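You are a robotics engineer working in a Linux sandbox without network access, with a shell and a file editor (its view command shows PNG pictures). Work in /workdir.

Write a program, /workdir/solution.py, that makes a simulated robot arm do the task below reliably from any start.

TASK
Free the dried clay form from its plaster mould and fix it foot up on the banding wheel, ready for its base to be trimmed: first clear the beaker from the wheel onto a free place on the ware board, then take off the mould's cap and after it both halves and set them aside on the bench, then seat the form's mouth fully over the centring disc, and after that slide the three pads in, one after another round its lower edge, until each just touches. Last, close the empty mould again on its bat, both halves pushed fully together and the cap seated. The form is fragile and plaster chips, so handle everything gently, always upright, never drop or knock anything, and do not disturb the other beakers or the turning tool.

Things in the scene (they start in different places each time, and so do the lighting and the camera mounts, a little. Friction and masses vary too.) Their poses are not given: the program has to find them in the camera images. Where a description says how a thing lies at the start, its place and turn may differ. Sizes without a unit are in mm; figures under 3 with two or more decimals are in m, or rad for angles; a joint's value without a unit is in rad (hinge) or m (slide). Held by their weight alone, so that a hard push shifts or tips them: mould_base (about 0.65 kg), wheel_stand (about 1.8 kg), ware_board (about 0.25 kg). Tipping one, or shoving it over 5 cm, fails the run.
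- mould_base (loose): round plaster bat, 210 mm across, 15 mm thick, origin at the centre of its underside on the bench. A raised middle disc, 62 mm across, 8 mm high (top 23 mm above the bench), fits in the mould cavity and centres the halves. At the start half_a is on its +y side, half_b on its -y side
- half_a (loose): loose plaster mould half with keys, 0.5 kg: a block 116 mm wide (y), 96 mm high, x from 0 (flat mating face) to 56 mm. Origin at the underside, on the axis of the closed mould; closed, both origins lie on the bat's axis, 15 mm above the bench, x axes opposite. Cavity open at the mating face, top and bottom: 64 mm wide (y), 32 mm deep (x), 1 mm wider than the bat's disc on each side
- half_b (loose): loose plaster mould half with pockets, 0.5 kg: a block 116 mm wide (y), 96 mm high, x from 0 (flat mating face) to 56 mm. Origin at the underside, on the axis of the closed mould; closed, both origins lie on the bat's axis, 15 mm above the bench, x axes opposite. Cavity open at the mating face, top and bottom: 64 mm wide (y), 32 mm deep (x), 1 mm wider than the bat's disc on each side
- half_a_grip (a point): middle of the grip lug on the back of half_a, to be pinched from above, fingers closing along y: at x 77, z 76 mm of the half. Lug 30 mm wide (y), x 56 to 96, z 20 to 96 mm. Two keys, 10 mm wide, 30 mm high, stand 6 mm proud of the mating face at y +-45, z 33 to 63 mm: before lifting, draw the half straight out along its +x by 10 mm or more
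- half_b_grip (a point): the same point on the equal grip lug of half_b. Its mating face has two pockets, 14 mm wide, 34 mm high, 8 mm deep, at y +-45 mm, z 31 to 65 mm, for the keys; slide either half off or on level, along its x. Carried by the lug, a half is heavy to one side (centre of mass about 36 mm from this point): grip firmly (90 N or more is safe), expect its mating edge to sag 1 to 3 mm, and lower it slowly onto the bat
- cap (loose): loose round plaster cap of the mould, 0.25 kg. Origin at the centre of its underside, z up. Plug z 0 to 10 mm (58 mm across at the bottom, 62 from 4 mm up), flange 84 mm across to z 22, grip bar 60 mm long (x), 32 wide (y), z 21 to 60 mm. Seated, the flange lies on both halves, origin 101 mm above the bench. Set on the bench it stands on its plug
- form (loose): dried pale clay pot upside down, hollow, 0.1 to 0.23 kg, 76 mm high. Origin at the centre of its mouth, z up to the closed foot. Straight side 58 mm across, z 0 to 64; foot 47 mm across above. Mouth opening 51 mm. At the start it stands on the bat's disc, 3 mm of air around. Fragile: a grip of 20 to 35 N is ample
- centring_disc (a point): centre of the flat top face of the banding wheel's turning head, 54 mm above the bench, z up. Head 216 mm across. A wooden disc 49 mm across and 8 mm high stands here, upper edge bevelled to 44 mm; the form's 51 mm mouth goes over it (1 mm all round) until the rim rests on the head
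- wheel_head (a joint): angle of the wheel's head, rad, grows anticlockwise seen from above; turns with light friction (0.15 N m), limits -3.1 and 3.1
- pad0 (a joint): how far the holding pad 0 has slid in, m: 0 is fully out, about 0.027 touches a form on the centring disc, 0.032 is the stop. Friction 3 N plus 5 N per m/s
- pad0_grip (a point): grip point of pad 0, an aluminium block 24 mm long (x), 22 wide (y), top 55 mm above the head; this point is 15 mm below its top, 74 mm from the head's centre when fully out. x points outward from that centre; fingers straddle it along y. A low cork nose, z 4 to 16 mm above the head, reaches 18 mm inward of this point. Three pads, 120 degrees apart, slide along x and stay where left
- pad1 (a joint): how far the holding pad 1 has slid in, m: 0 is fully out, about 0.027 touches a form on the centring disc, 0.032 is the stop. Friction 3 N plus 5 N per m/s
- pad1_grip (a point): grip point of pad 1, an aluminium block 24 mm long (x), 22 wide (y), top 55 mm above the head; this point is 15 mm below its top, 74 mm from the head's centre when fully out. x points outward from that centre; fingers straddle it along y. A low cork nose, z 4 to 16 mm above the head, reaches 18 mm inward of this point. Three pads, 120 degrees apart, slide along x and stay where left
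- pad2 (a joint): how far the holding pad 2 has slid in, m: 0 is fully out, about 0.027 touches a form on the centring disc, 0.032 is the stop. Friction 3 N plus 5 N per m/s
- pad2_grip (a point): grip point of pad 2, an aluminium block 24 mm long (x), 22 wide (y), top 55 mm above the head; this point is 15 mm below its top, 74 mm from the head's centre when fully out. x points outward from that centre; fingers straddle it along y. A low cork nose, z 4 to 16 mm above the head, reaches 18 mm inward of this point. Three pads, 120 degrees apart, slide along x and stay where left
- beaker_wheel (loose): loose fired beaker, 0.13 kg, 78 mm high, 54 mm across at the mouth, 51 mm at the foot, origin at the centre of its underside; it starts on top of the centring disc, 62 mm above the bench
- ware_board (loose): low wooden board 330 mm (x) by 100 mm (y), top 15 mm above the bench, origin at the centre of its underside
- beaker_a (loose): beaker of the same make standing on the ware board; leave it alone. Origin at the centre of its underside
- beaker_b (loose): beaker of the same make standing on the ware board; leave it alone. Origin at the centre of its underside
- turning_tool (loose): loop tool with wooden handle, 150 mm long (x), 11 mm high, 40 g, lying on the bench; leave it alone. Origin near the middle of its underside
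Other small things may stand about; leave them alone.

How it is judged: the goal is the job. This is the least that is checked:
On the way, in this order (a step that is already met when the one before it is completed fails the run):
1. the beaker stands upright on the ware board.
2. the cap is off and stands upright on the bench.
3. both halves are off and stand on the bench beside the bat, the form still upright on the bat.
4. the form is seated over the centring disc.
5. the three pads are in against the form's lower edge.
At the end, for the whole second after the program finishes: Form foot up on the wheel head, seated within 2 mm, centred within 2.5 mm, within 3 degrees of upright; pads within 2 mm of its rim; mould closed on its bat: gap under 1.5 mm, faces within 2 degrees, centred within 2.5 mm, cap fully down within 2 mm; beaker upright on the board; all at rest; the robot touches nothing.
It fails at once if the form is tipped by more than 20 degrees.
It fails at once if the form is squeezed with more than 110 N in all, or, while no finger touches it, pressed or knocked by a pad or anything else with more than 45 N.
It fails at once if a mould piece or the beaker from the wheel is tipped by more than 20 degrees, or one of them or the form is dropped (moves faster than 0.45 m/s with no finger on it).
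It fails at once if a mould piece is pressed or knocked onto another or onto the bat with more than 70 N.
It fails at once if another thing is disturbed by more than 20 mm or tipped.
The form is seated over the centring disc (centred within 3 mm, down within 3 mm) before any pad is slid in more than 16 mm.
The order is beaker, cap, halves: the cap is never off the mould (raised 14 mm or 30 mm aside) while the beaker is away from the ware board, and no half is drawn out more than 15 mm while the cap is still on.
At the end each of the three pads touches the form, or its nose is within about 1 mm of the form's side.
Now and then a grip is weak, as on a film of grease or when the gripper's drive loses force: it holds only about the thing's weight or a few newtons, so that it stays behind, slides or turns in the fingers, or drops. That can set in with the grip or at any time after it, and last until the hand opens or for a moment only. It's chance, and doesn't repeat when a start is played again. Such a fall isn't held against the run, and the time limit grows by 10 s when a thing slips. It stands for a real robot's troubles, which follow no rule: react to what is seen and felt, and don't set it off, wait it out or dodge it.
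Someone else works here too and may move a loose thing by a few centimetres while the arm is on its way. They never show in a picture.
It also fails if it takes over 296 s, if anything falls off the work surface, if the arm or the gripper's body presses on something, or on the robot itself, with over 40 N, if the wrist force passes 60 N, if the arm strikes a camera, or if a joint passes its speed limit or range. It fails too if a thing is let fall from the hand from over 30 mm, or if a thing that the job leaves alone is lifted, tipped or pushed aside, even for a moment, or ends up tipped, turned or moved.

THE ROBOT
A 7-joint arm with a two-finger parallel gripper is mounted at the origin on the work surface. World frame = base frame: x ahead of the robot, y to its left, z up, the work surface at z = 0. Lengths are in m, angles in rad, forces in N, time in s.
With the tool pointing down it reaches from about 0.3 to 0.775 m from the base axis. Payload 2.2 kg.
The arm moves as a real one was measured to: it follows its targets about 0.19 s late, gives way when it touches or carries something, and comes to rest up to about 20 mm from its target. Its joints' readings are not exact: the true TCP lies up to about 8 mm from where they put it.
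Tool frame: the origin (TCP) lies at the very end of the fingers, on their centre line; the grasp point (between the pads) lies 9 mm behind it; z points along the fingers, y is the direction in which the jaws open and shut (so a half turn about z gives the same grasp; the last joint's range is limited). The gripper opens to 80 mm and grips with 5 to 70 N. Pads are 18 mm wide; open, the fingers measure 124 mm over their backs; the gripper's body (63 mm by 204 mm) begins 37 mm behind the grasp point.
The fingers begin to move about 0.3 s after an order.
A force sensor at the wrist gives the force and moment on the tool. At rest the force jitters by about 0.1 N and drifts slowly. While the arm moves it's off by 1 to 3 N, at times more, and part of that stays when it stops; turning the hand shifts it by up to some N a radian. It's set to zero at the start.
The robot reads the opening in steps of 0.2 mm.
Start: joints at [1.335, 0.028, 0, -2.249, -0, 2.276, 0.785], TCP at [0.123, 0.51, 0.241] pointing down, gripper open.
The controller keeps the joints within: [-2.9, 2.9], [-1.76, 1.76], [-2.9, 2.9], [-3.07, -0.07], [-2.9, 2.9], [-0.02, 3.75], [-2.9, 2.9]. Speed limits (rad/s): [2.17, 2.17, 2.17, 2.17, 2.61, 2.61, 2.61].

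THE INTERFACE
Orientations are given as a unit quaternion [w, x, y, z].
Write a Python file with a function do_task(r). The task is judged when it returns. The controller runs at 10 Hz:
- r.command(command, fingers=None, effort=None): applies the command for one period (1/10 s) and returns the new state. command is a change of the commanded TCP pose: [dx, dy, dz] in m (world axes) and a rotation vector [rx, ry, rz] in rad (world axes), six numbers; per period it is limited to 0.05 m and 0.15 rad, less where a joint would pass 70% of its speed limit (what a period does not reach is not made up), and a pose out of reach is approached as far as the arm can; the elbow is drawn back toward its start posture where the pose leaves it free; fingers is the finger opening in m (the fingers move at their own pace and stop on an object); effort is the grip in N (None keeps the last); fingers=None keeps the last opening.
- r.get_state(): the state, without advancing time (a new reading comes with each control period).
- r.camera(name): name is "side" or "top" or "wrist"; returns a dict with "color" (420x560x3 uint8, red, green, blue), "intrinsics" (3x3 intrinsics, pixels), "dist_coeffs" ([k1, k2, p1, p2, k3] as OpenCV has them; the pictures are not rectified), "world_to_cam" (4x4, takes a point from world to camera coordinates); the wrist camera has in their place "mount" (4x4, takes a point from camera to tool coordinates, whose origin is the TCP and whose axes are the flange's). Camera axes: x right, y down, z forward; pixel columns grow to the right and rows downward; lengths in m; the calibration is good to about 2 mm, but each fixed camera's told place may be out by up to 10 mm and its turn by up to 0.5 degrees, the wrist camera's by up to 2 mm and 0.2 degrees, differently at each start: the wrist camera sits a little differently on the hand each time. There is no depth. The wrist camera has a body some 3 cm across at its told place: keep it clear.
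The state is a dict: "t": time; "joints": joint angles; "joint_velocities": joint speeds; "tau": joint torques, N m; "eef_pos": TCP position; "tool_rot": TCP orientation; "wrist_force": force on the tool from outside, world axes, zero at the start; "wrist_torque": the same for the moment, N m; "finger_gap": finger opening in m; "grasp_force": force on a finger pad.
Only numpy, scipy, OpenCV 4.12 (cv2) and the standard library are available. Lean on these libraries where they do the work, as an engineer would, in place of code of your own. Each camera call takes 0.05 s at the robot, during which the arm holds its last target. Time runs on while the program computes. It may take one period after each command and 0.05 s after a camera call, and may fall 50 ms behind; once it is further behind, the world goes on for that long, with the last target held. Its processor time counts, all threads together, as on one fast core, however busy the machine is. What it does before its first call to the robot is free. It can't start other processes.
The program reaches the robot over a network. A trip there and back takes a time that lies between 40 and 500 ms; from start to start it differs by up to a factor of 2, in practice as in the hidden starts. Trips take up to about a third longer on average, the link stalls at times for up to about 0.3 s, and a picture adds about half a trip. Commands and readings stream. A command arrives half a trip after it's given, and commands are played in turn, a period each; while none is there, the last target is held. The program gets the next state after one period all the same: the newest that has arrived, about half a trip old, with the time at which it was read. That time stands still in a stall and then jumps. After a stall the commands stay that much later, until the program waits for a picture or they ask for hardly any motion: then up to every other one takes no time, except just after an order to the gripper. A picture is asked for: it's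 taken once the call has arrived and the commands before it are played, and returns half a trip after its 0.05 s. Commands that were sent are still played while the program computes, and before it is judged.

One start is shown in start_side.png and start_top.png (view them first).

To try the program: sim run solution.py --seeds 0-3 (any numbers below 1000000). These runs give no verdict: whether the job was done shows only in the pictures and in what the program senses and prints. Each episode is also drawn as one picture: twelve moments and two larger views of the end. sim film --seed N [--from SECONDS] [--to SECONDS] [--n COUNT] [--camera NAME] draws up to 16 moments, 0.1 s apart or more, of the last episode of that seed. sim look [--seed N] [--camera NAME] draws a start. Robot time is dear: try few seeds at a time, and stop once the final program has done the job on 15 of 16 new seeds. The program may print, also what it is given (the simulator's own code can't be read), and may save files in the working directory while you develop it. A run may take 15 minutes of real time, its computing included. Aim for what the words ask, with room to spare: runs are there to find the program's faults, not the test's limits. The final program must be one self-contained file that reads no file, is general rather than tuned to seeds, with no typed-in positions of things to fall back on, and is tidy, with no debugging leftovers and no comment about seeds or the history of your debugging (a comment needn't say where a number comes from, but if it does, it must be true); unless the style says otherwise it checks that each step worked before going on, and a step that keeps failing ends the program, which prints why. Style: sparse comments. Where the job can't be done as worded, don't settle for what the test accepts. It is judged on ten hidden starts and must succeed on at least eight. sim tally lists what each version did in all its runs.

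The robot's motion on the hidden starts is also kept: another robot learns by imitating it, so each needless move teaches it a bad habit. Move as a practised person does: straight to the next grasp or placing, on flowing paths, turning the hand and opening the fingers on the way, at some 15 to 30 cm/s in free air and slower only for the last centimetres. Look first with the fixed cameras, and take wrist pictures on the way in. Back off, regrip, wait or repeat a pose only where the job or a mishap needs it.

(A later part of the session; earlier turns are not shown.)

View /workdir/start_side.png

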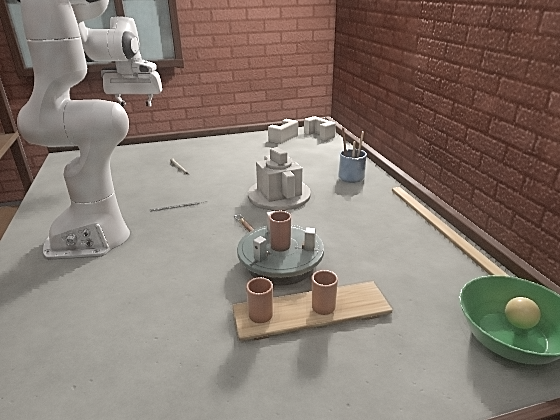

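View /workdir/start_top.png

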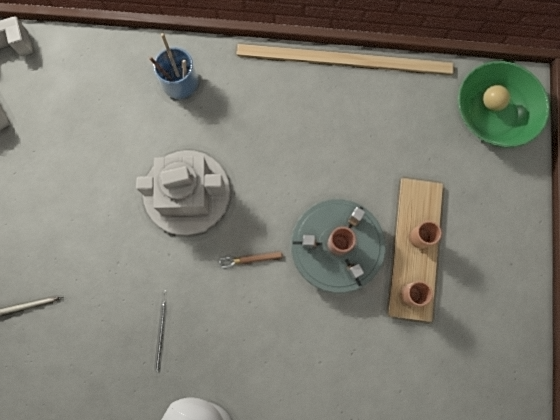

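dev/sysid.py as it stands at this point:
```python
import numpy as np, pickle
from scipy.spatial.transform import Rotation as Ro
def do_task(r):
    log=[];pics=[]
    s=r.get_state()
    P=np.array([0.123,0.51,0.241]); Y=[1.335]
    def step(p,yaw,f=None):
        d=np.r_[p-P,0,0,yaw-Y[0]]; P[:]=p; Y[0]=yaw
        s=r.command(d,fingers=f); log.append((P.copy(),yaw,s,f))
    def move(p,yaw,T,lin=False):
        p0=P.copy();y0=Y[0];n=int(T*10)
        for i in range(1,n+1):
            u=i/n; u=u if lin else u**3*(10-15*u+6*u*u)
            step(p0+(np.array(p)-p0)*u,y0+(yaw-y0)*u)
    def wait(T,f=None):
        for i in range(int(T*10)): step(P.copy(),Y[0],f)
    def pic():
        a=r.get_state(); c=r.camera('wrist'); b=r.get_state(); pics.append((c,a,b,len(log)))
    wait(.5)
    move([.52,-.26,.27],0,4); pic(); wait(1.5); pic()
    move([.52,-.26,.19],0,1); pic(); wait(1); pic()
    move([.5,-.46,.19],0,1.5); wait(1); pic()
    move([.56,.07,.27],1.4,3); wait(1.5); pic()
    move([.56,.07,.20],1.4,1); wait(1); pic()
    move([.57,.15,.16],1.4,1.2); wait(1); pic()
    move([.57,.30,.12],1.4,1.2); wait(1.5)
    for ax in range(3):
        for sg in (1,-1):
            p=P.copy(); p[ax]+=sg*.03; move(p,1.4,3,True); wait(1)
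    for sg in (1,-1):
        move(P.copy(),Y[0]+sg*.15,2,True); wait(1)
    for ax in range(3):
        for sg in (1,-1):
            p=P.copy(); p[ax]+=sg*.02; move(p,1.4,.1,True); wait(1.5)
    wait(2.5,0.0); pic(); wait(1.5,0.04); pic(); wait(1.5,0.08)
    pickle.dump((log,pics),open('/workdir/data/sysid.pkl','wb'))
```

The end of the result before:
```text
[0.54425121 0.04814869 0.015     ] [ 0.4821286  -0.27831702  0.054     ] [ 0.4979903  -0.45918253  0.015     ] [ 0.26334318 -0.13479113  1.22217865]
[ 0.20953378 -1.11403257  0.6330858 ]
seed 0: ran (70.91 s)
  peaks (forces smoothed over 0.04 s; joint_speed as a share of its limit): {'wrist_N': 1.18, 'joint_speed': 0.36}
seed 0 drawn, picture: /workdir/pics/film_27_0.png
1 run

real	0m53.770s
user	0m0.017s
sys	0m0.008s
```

```bash
cd /workdir; cat > dev/plot.py <<'E'
import numpy as np,cv2
COL=[(0,0,220),(0,160,0),(220,0,0),(0,160,220),(200,0,200),(160,160,0),(0,0,0)]
def plot(t,panels,fn,W=1700,H=220):
    out=[]
    t=np.asarray(t)
    for name,Y in panels:
        Y=np.asarray(Y,float).reshape(len(t),-1)
        im=np.full((H,W,3),255,np.uint8); lo,hi=np.nanmin(Y),np.nanmax(Y)+1e-9
        X=60+(t-t[0])/(t[-1]-t[0])*(W-70)
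        st=10**np.floor(np.log10((hi-lo)/2)); st*= 2 if (hi-lo)/st>10 else 1
        for v in np.arange(np.ceil(lo/st)*st,hi,st):
            y=int(H-15-(v-lo)/(hi-lo)*(H-30)); cv2.line(im,(60,y),(W,y),(220,220,220)); cv2.putText(im,'%.4g'%round(v,8),(2,y+4),0,.4,(0,0,0))
        ts=max(1,int((t[-1]-t[0])/30))
        for v in np.arange(np.ceil(t[0]),t[-1],ts):
            x=int(60+(v-t[0])/(t[-1]-t[0])*(W-70)); cv2.line(im,(x,0),(x,H-12),(230,230,230)); cv2.putText(im,'%d'%v,(x-6,H-2),0,.35,(0,0,0))
        for k in range(Y.shape[1]):
            cv2.polylines(im,[(np.c_[X,H-15-(Y[:,k]-lo)/(hi-lo)*(H-30)]*8).astype(np.int32)],False,COL[k%7],1,cv2.LINE_AA,3)
        cv2.putText(im,name,(70,14),0,.5,(0,0,0)); out.append(im)
    cv2.imwrite(fn,np.vstack(out))
E
cat > /tmp/a.py <<'E'
import sys; sys.path.insert(0,'dev')
from plot import *
import pickle
from scipy.spatial.transform import Rotation as Ro
log,pics=pickle.load(open('data/sysid.pkl','rb'))
t=np.array([l[2]['t'] for l in log]);P=np.array([l[0] for l in log]);Y=np.array([l[1] for l in log])
g=lambda k:np.array([l[2][k] for l in log])
R=Ro.from_quat(g('tool_rot'),scalar_first=True)
Rc=Ro.from_euler('z',Y[:,None])*Ro.from_euler('x',np.pi)
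er=(R*Rc.inv()).as_rotvec()
i=np.arange(len(t))*.1
plot(i,[('pos',g('eef_pos')),('err mm',np.clip((g('eef_pos')-P)*1e3,-25,25)),('rot err deg',np.clip(np.degrees(er),-4,4)),('F',g('wrist_force')),('T',g('wrist_torque')),('gap',g('finger_gap')),('dt',np.r_[0.1,np.diff(t)])],'/tmp/p.png')
print(np.round(t[:60],3))
for c,a,b,n in pics: print(n,a['t'],b['t'],t[n] if n<len(t) else 0,b['eef_pos'],np.abs(b['joint_velocities']).max())
ims=[p[0]['color'][...,::-1] for p in pics]+[pics[0][0]['color']*0]*2
cv2.imwrite('/tmp/m.png',np.vstack([np.hstack(ims[i*3:i*3+3]) for i in range(4)]))
E
python3 /tmp/a.py
```

View /tmp/p.png

View /tmp/m.png

```text
[0.042 0.133 0.242 0.342 0.433 0.533 0.642 0.742 0.833 0.925 1.025 1.142
 1.242 1.342 1.442 1.542 1.642 1.742 1.842 1.942 2.042 2.142 2.242 2.333
 2.442 2.542 2.642 2.742 2.825 2.942 3.042 3.142 3.233 3.342 3.433 3.533
 3.642 3.742 3.842 3.925 4.042 4.125 4.242 4.333 4.442 4.8   4.9   5.
 5.1   5.2   5.3   5.4   5.5   5.6   5.692 5.8   5.9   6.    6.1   6.2  ]
45 4.4417 4.6917 4.8 [ 0.51662192 -0.2590104   0.26477339] 0.16821327072505268
60 6.2 6.4417 6.5417 [ 0.52013306 -0.258174    0.26242257] 0.09156373771093432
70 7.4417 7.6833 7.775 [ 0.51859372 -0.25935903  0.18621759] 0.05972162810768451
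80 8.6833 8.925 9.025 [ 0.51938785 -0.25858255  0.18463585] 0.043208426045148546
105 11.425 11.6833 11.8 [ 0.49907125 -0.45755387  0.18458539] 0.029860616664444995
150 16.2 16.4 16.5333 [0.5595808  0.07134792 0.26199033] 0.057798113644267075
170 18.4333 18.6833 18.7833 [0.55854102 0.07127627 0.19599161] 0.024007512151830685
192 20.8833 21.125 21.225 [0.56282189 0.1485357  0.15712377] 0.018661665431544943
640 65.925 66.2167 66.325 [0.5687221  0.30029514 0.1169314 ] 0.0013786285124144032
655 67.725 67.975 68.075 [0.5687378  0.30027247 0.11694348] 0.0009423113023940939
```

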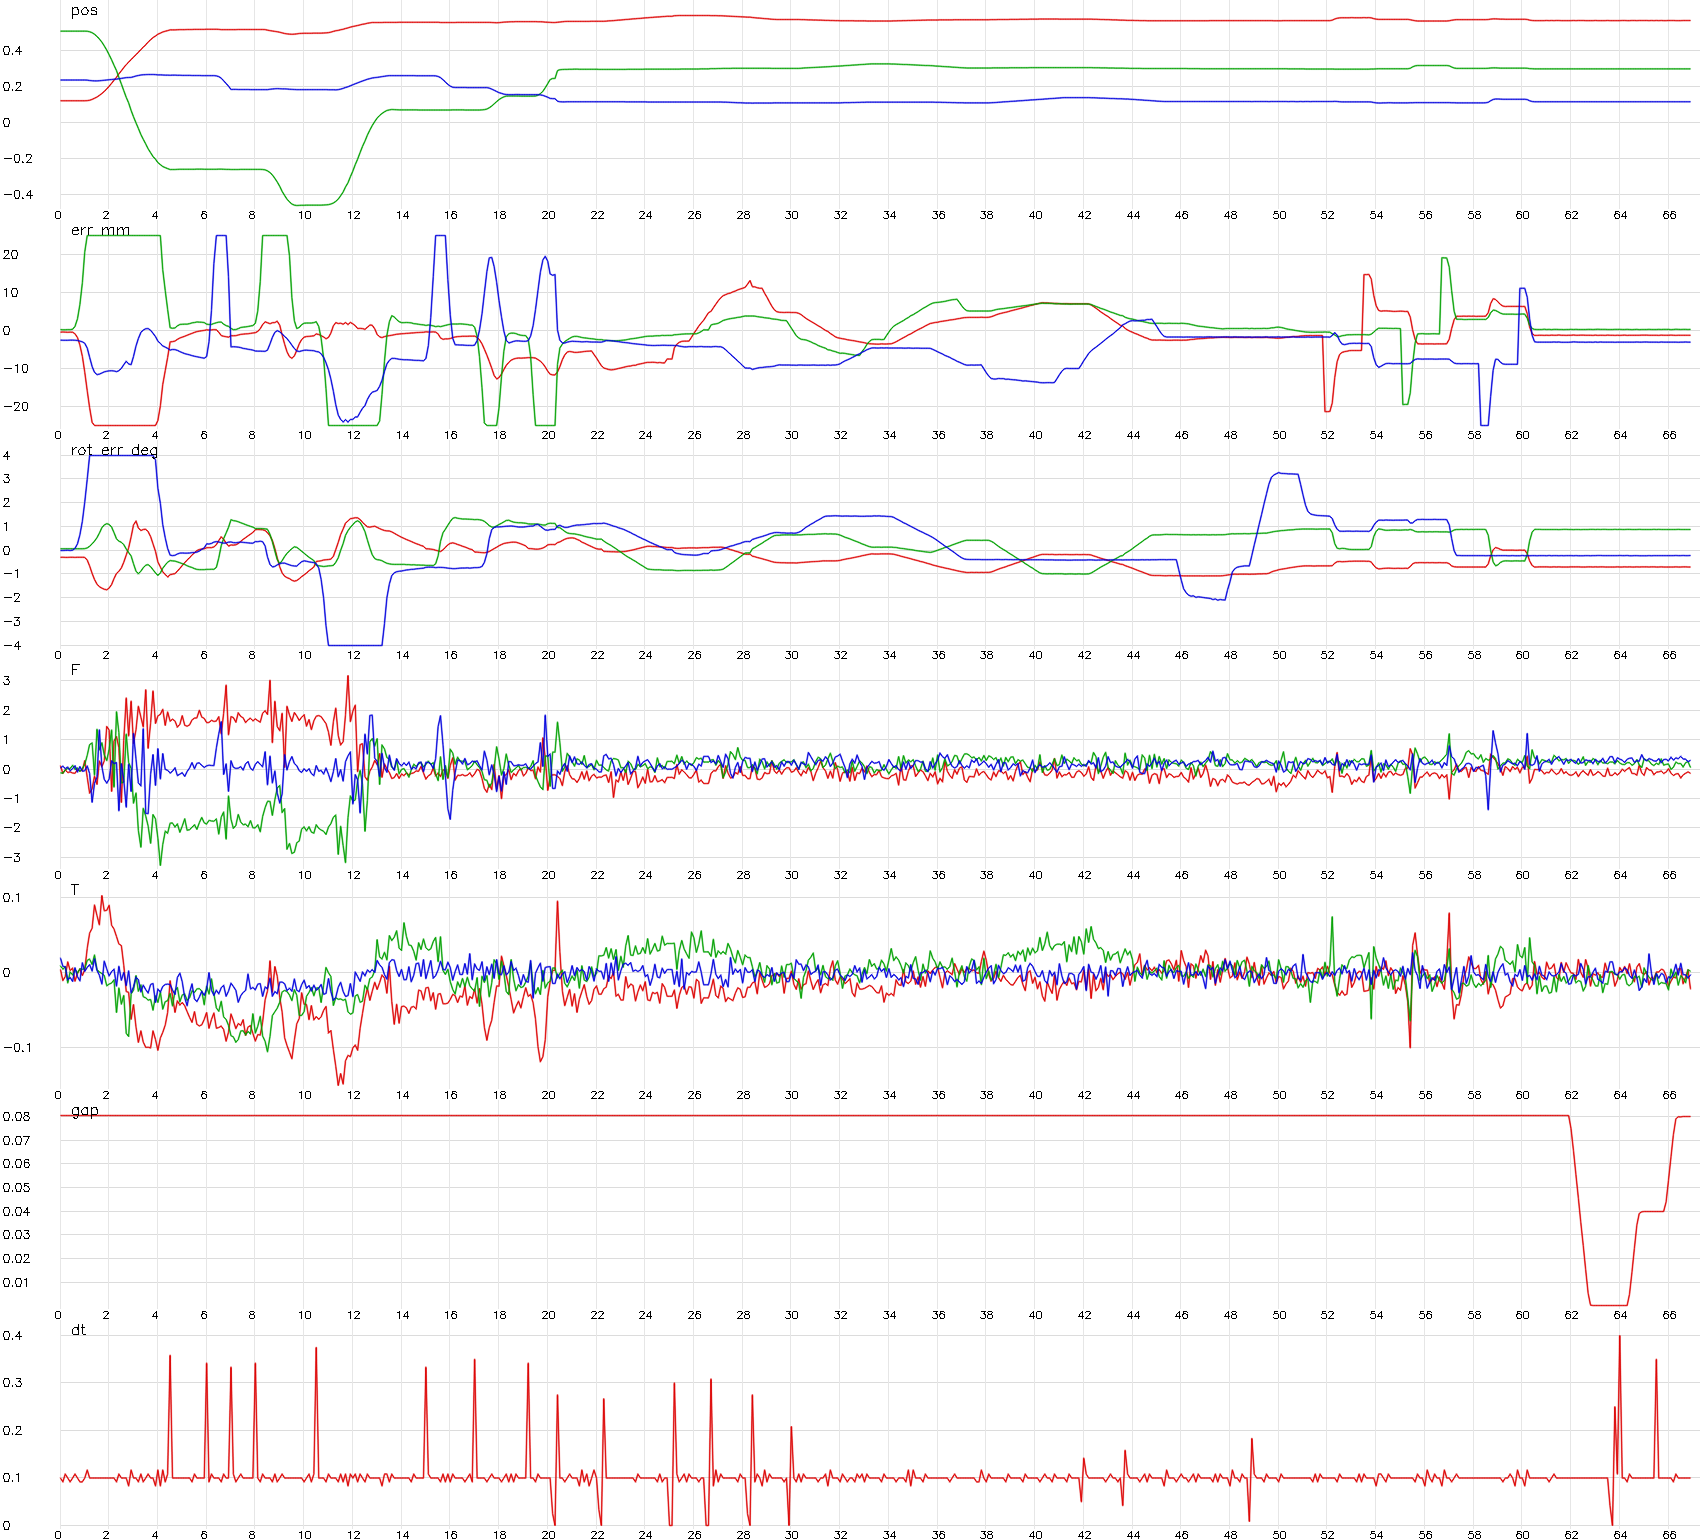

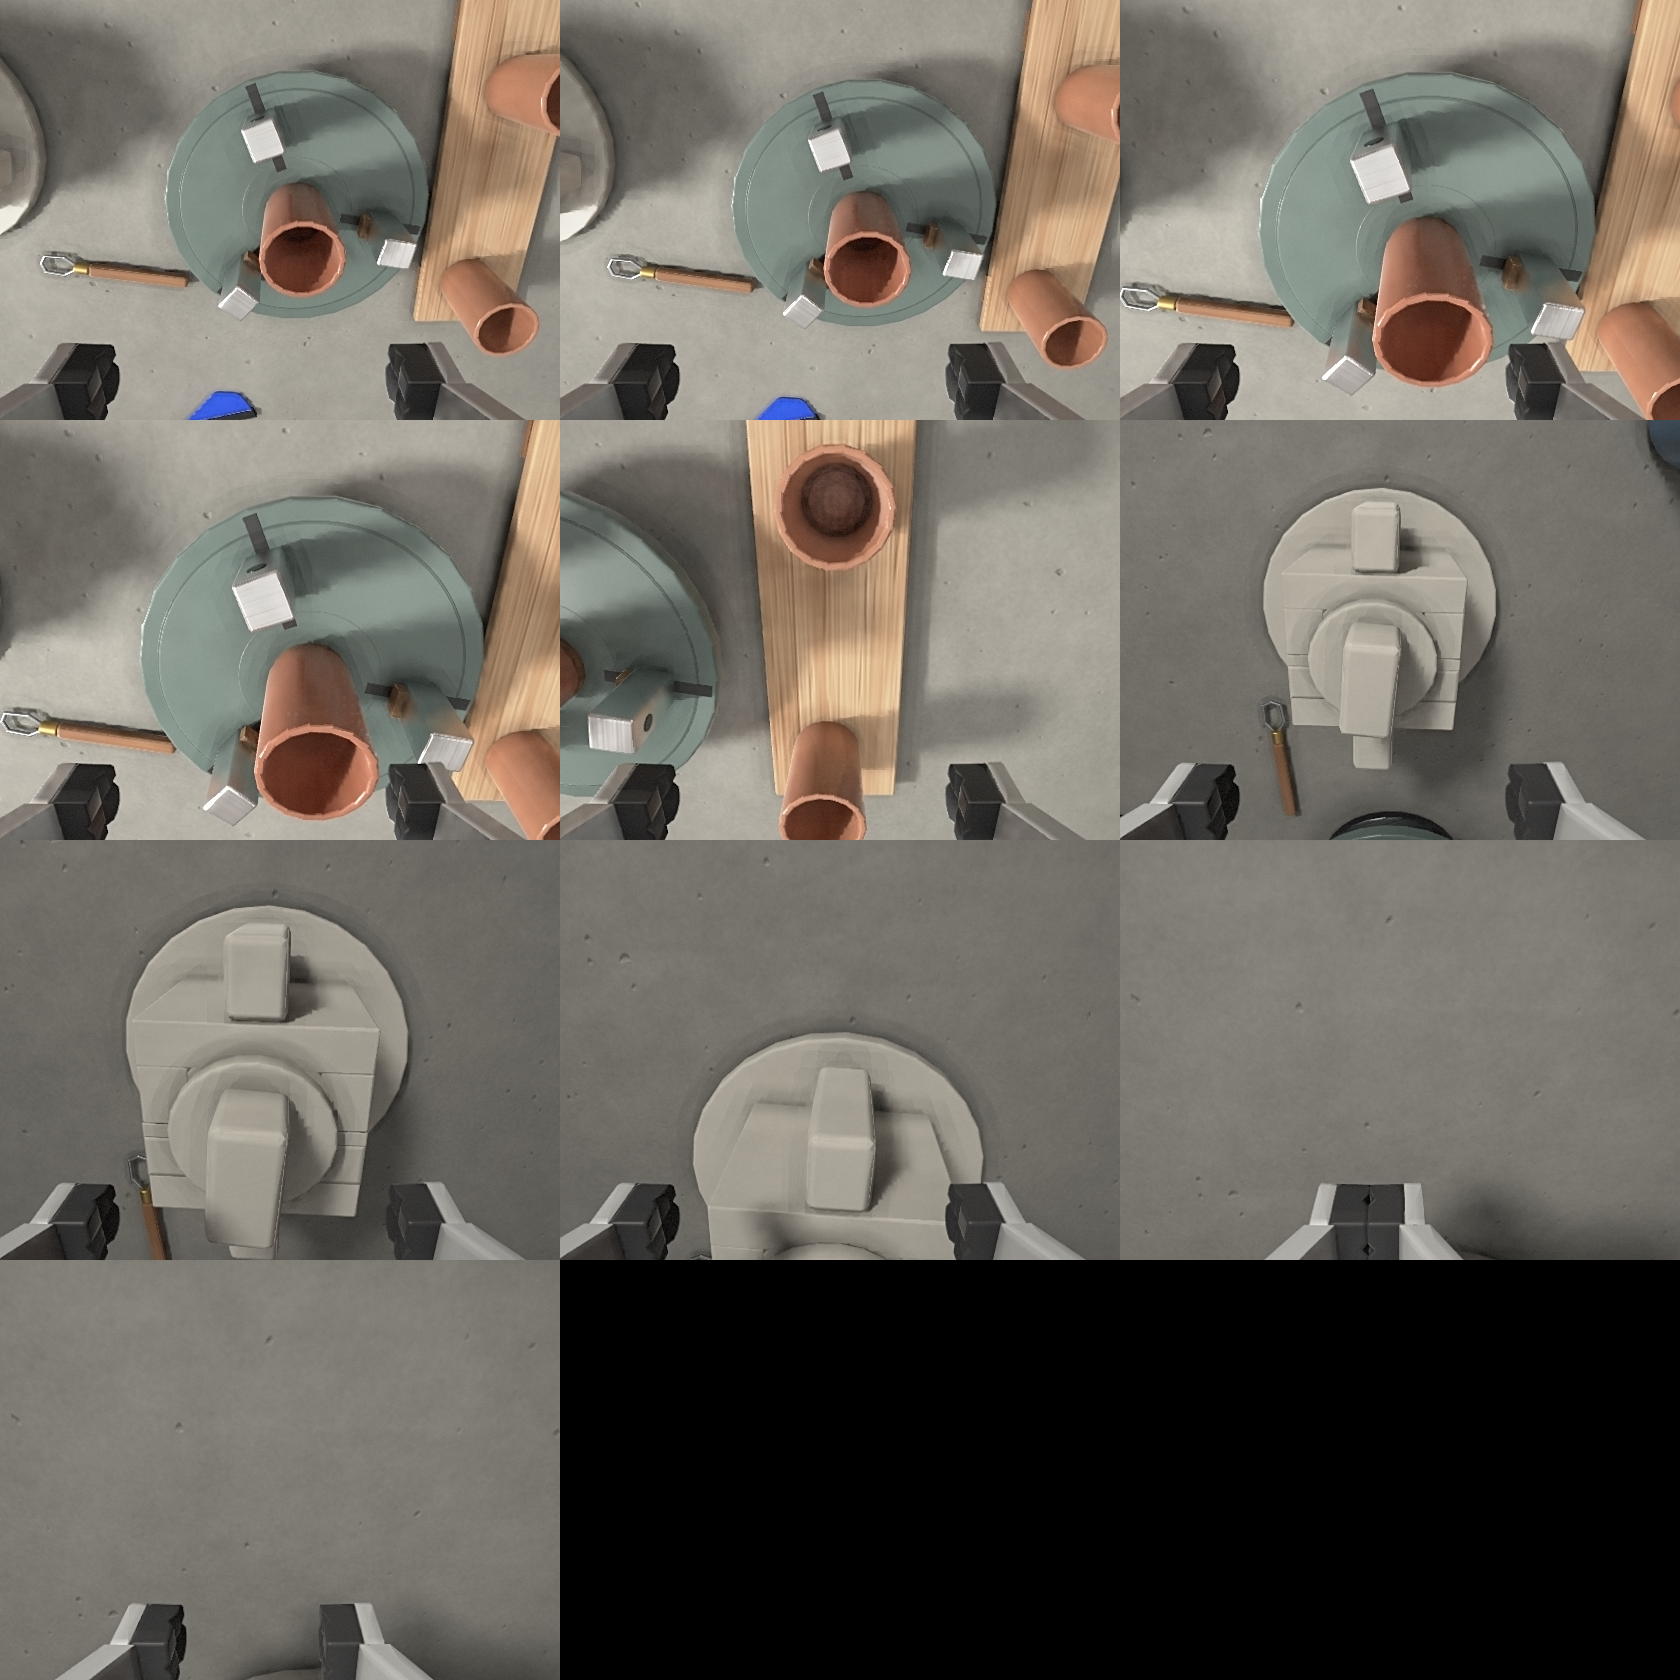

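```bash
cd /workdir; cat > dev/kin.py <<'E'
import numpy as np
from scipy.spatial.transform import Rotation as Ro
DH=[(0,.333,0),(0,0,-np.pi/2),(0,.316,np.pi/2),(.0825,0,np.pi/2),(-.0825,.384,-np.pi/2),(0,0,np.pi/2),(.088,0,np.pi/2)]
def frames(q):
    T=np.eye(4);F=[]
    for (a,d,al),t in zip(DH,q):
        ca,sa,c,s=np.cos(al),np.sin(al),np.cos(t),np.sin(t)
        T=T@np.array([[c,-s,0,a],[s*ca,c*ca,-sa,-sa*d],[s*sa,c*sa,ca,ca*d],[0,0,0,1]]);F.append(T)
    return F
L=.107+.1124
c=np.sqrt(.5)
TOOL=np.array([[c,c,0,0],[-c,c,0,0],[0,0,1,L],[0,0,0,1]])
def fk(q):
    F=frames(q);T=F[-1]@TOOL
    J=np.array([np.r_[np.cross(f[:3,2],T[:3,3]-f[:3,3]),f[:3,2]] for f in F]).T
    return T,J
Q0=np.array([1.335,0.028,0,-2.249,0,2.276,0.785])
def perr(Tt,T): return np.r_[Tt[:3,3]-T[:3,3],Ro.from_matrix(Tt[:3,:3]@T[:3,:3].T).as_rotvec()]
E
cat > /tmp/a.py <<'E'
import sys; sys.path.insert(0,'dev')
from plot import *
from kin import *
import pickle
np.set_printoptions(precision=4,suppress=True,linewidth=150)
log,pics=pickle.load(open('data/sysid.pkl','rb'))
g=lambda k:np.array([l[2][k] for l in log])
q=g('joints');t=g('t')
for i in (0,100,300):
    T,J=fk(q[i]); print(T[:3,3]-g('eef_pos')[i],(Ro.from_matrix(T[:3,:3]).inv()*Ro.from_quat(g('tool_rot')[i],scalar_first=True)).as_rotvec())
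print(fk(Q0)[0])
P=np.array([l[0] for l in log]);Y=np.array([l[1] for l in log])
T0=fk(Q0)[0]
def sim(k):
    qd=Q0.copy();out=[]
    for p,y in zip(P,Y):
        Tt=np.eye(4);Tt[:3,:3]=Ro.from_euler('z',y-Y[0]).as_matrix()@T0[:3,:3];Tt[:3,3]=p-P[0]+T0[:3,3]
        for it in range(4):
            T,J=fk(qd);Ji=np.linalg.pinv(J)
            qd=qd+Ji@perr(Tt,T)+(k*(np.eye(7)-Ji@J)@(Q0-qd) if it==0 else 0)
        out.append(qd)
    return np.array(out)
qs=[sim(k) for k in (.02,.05,.1,.3)]
i=np.arange(len(t))*.1
plot(i,[('q%d'%(j+1),np.c_[q[:,j],np.array([a[:,j] for a in qs]).T]) for j in range(7)],'/tmp/p.png')
tau=g('tau')
plot(i[200:],[('tau%d'%(j+1),tau[200:,j]) for j in range(7)],'/tmp/p2.png')
E
python3 /tmp/a.py
```

View /tmp/p.png

View /tmp/p2.png

```text
[-0.     -0.     -0.0002] [ 0. -0.  0.]
[ 0.     -0.     -0.0002] [0. 0. 0.]
[-0.     -0.     -0.0002] [0. 0. 0.]
[[ 0.2332  0.9724 -0.0002  0.1226]
 [ 0.9724 -0.2332 -0.001   0.5103]
 [-0.001  -0.     -1.      0.2407]
 [ 0.      0.      0.      1.    ]]
```

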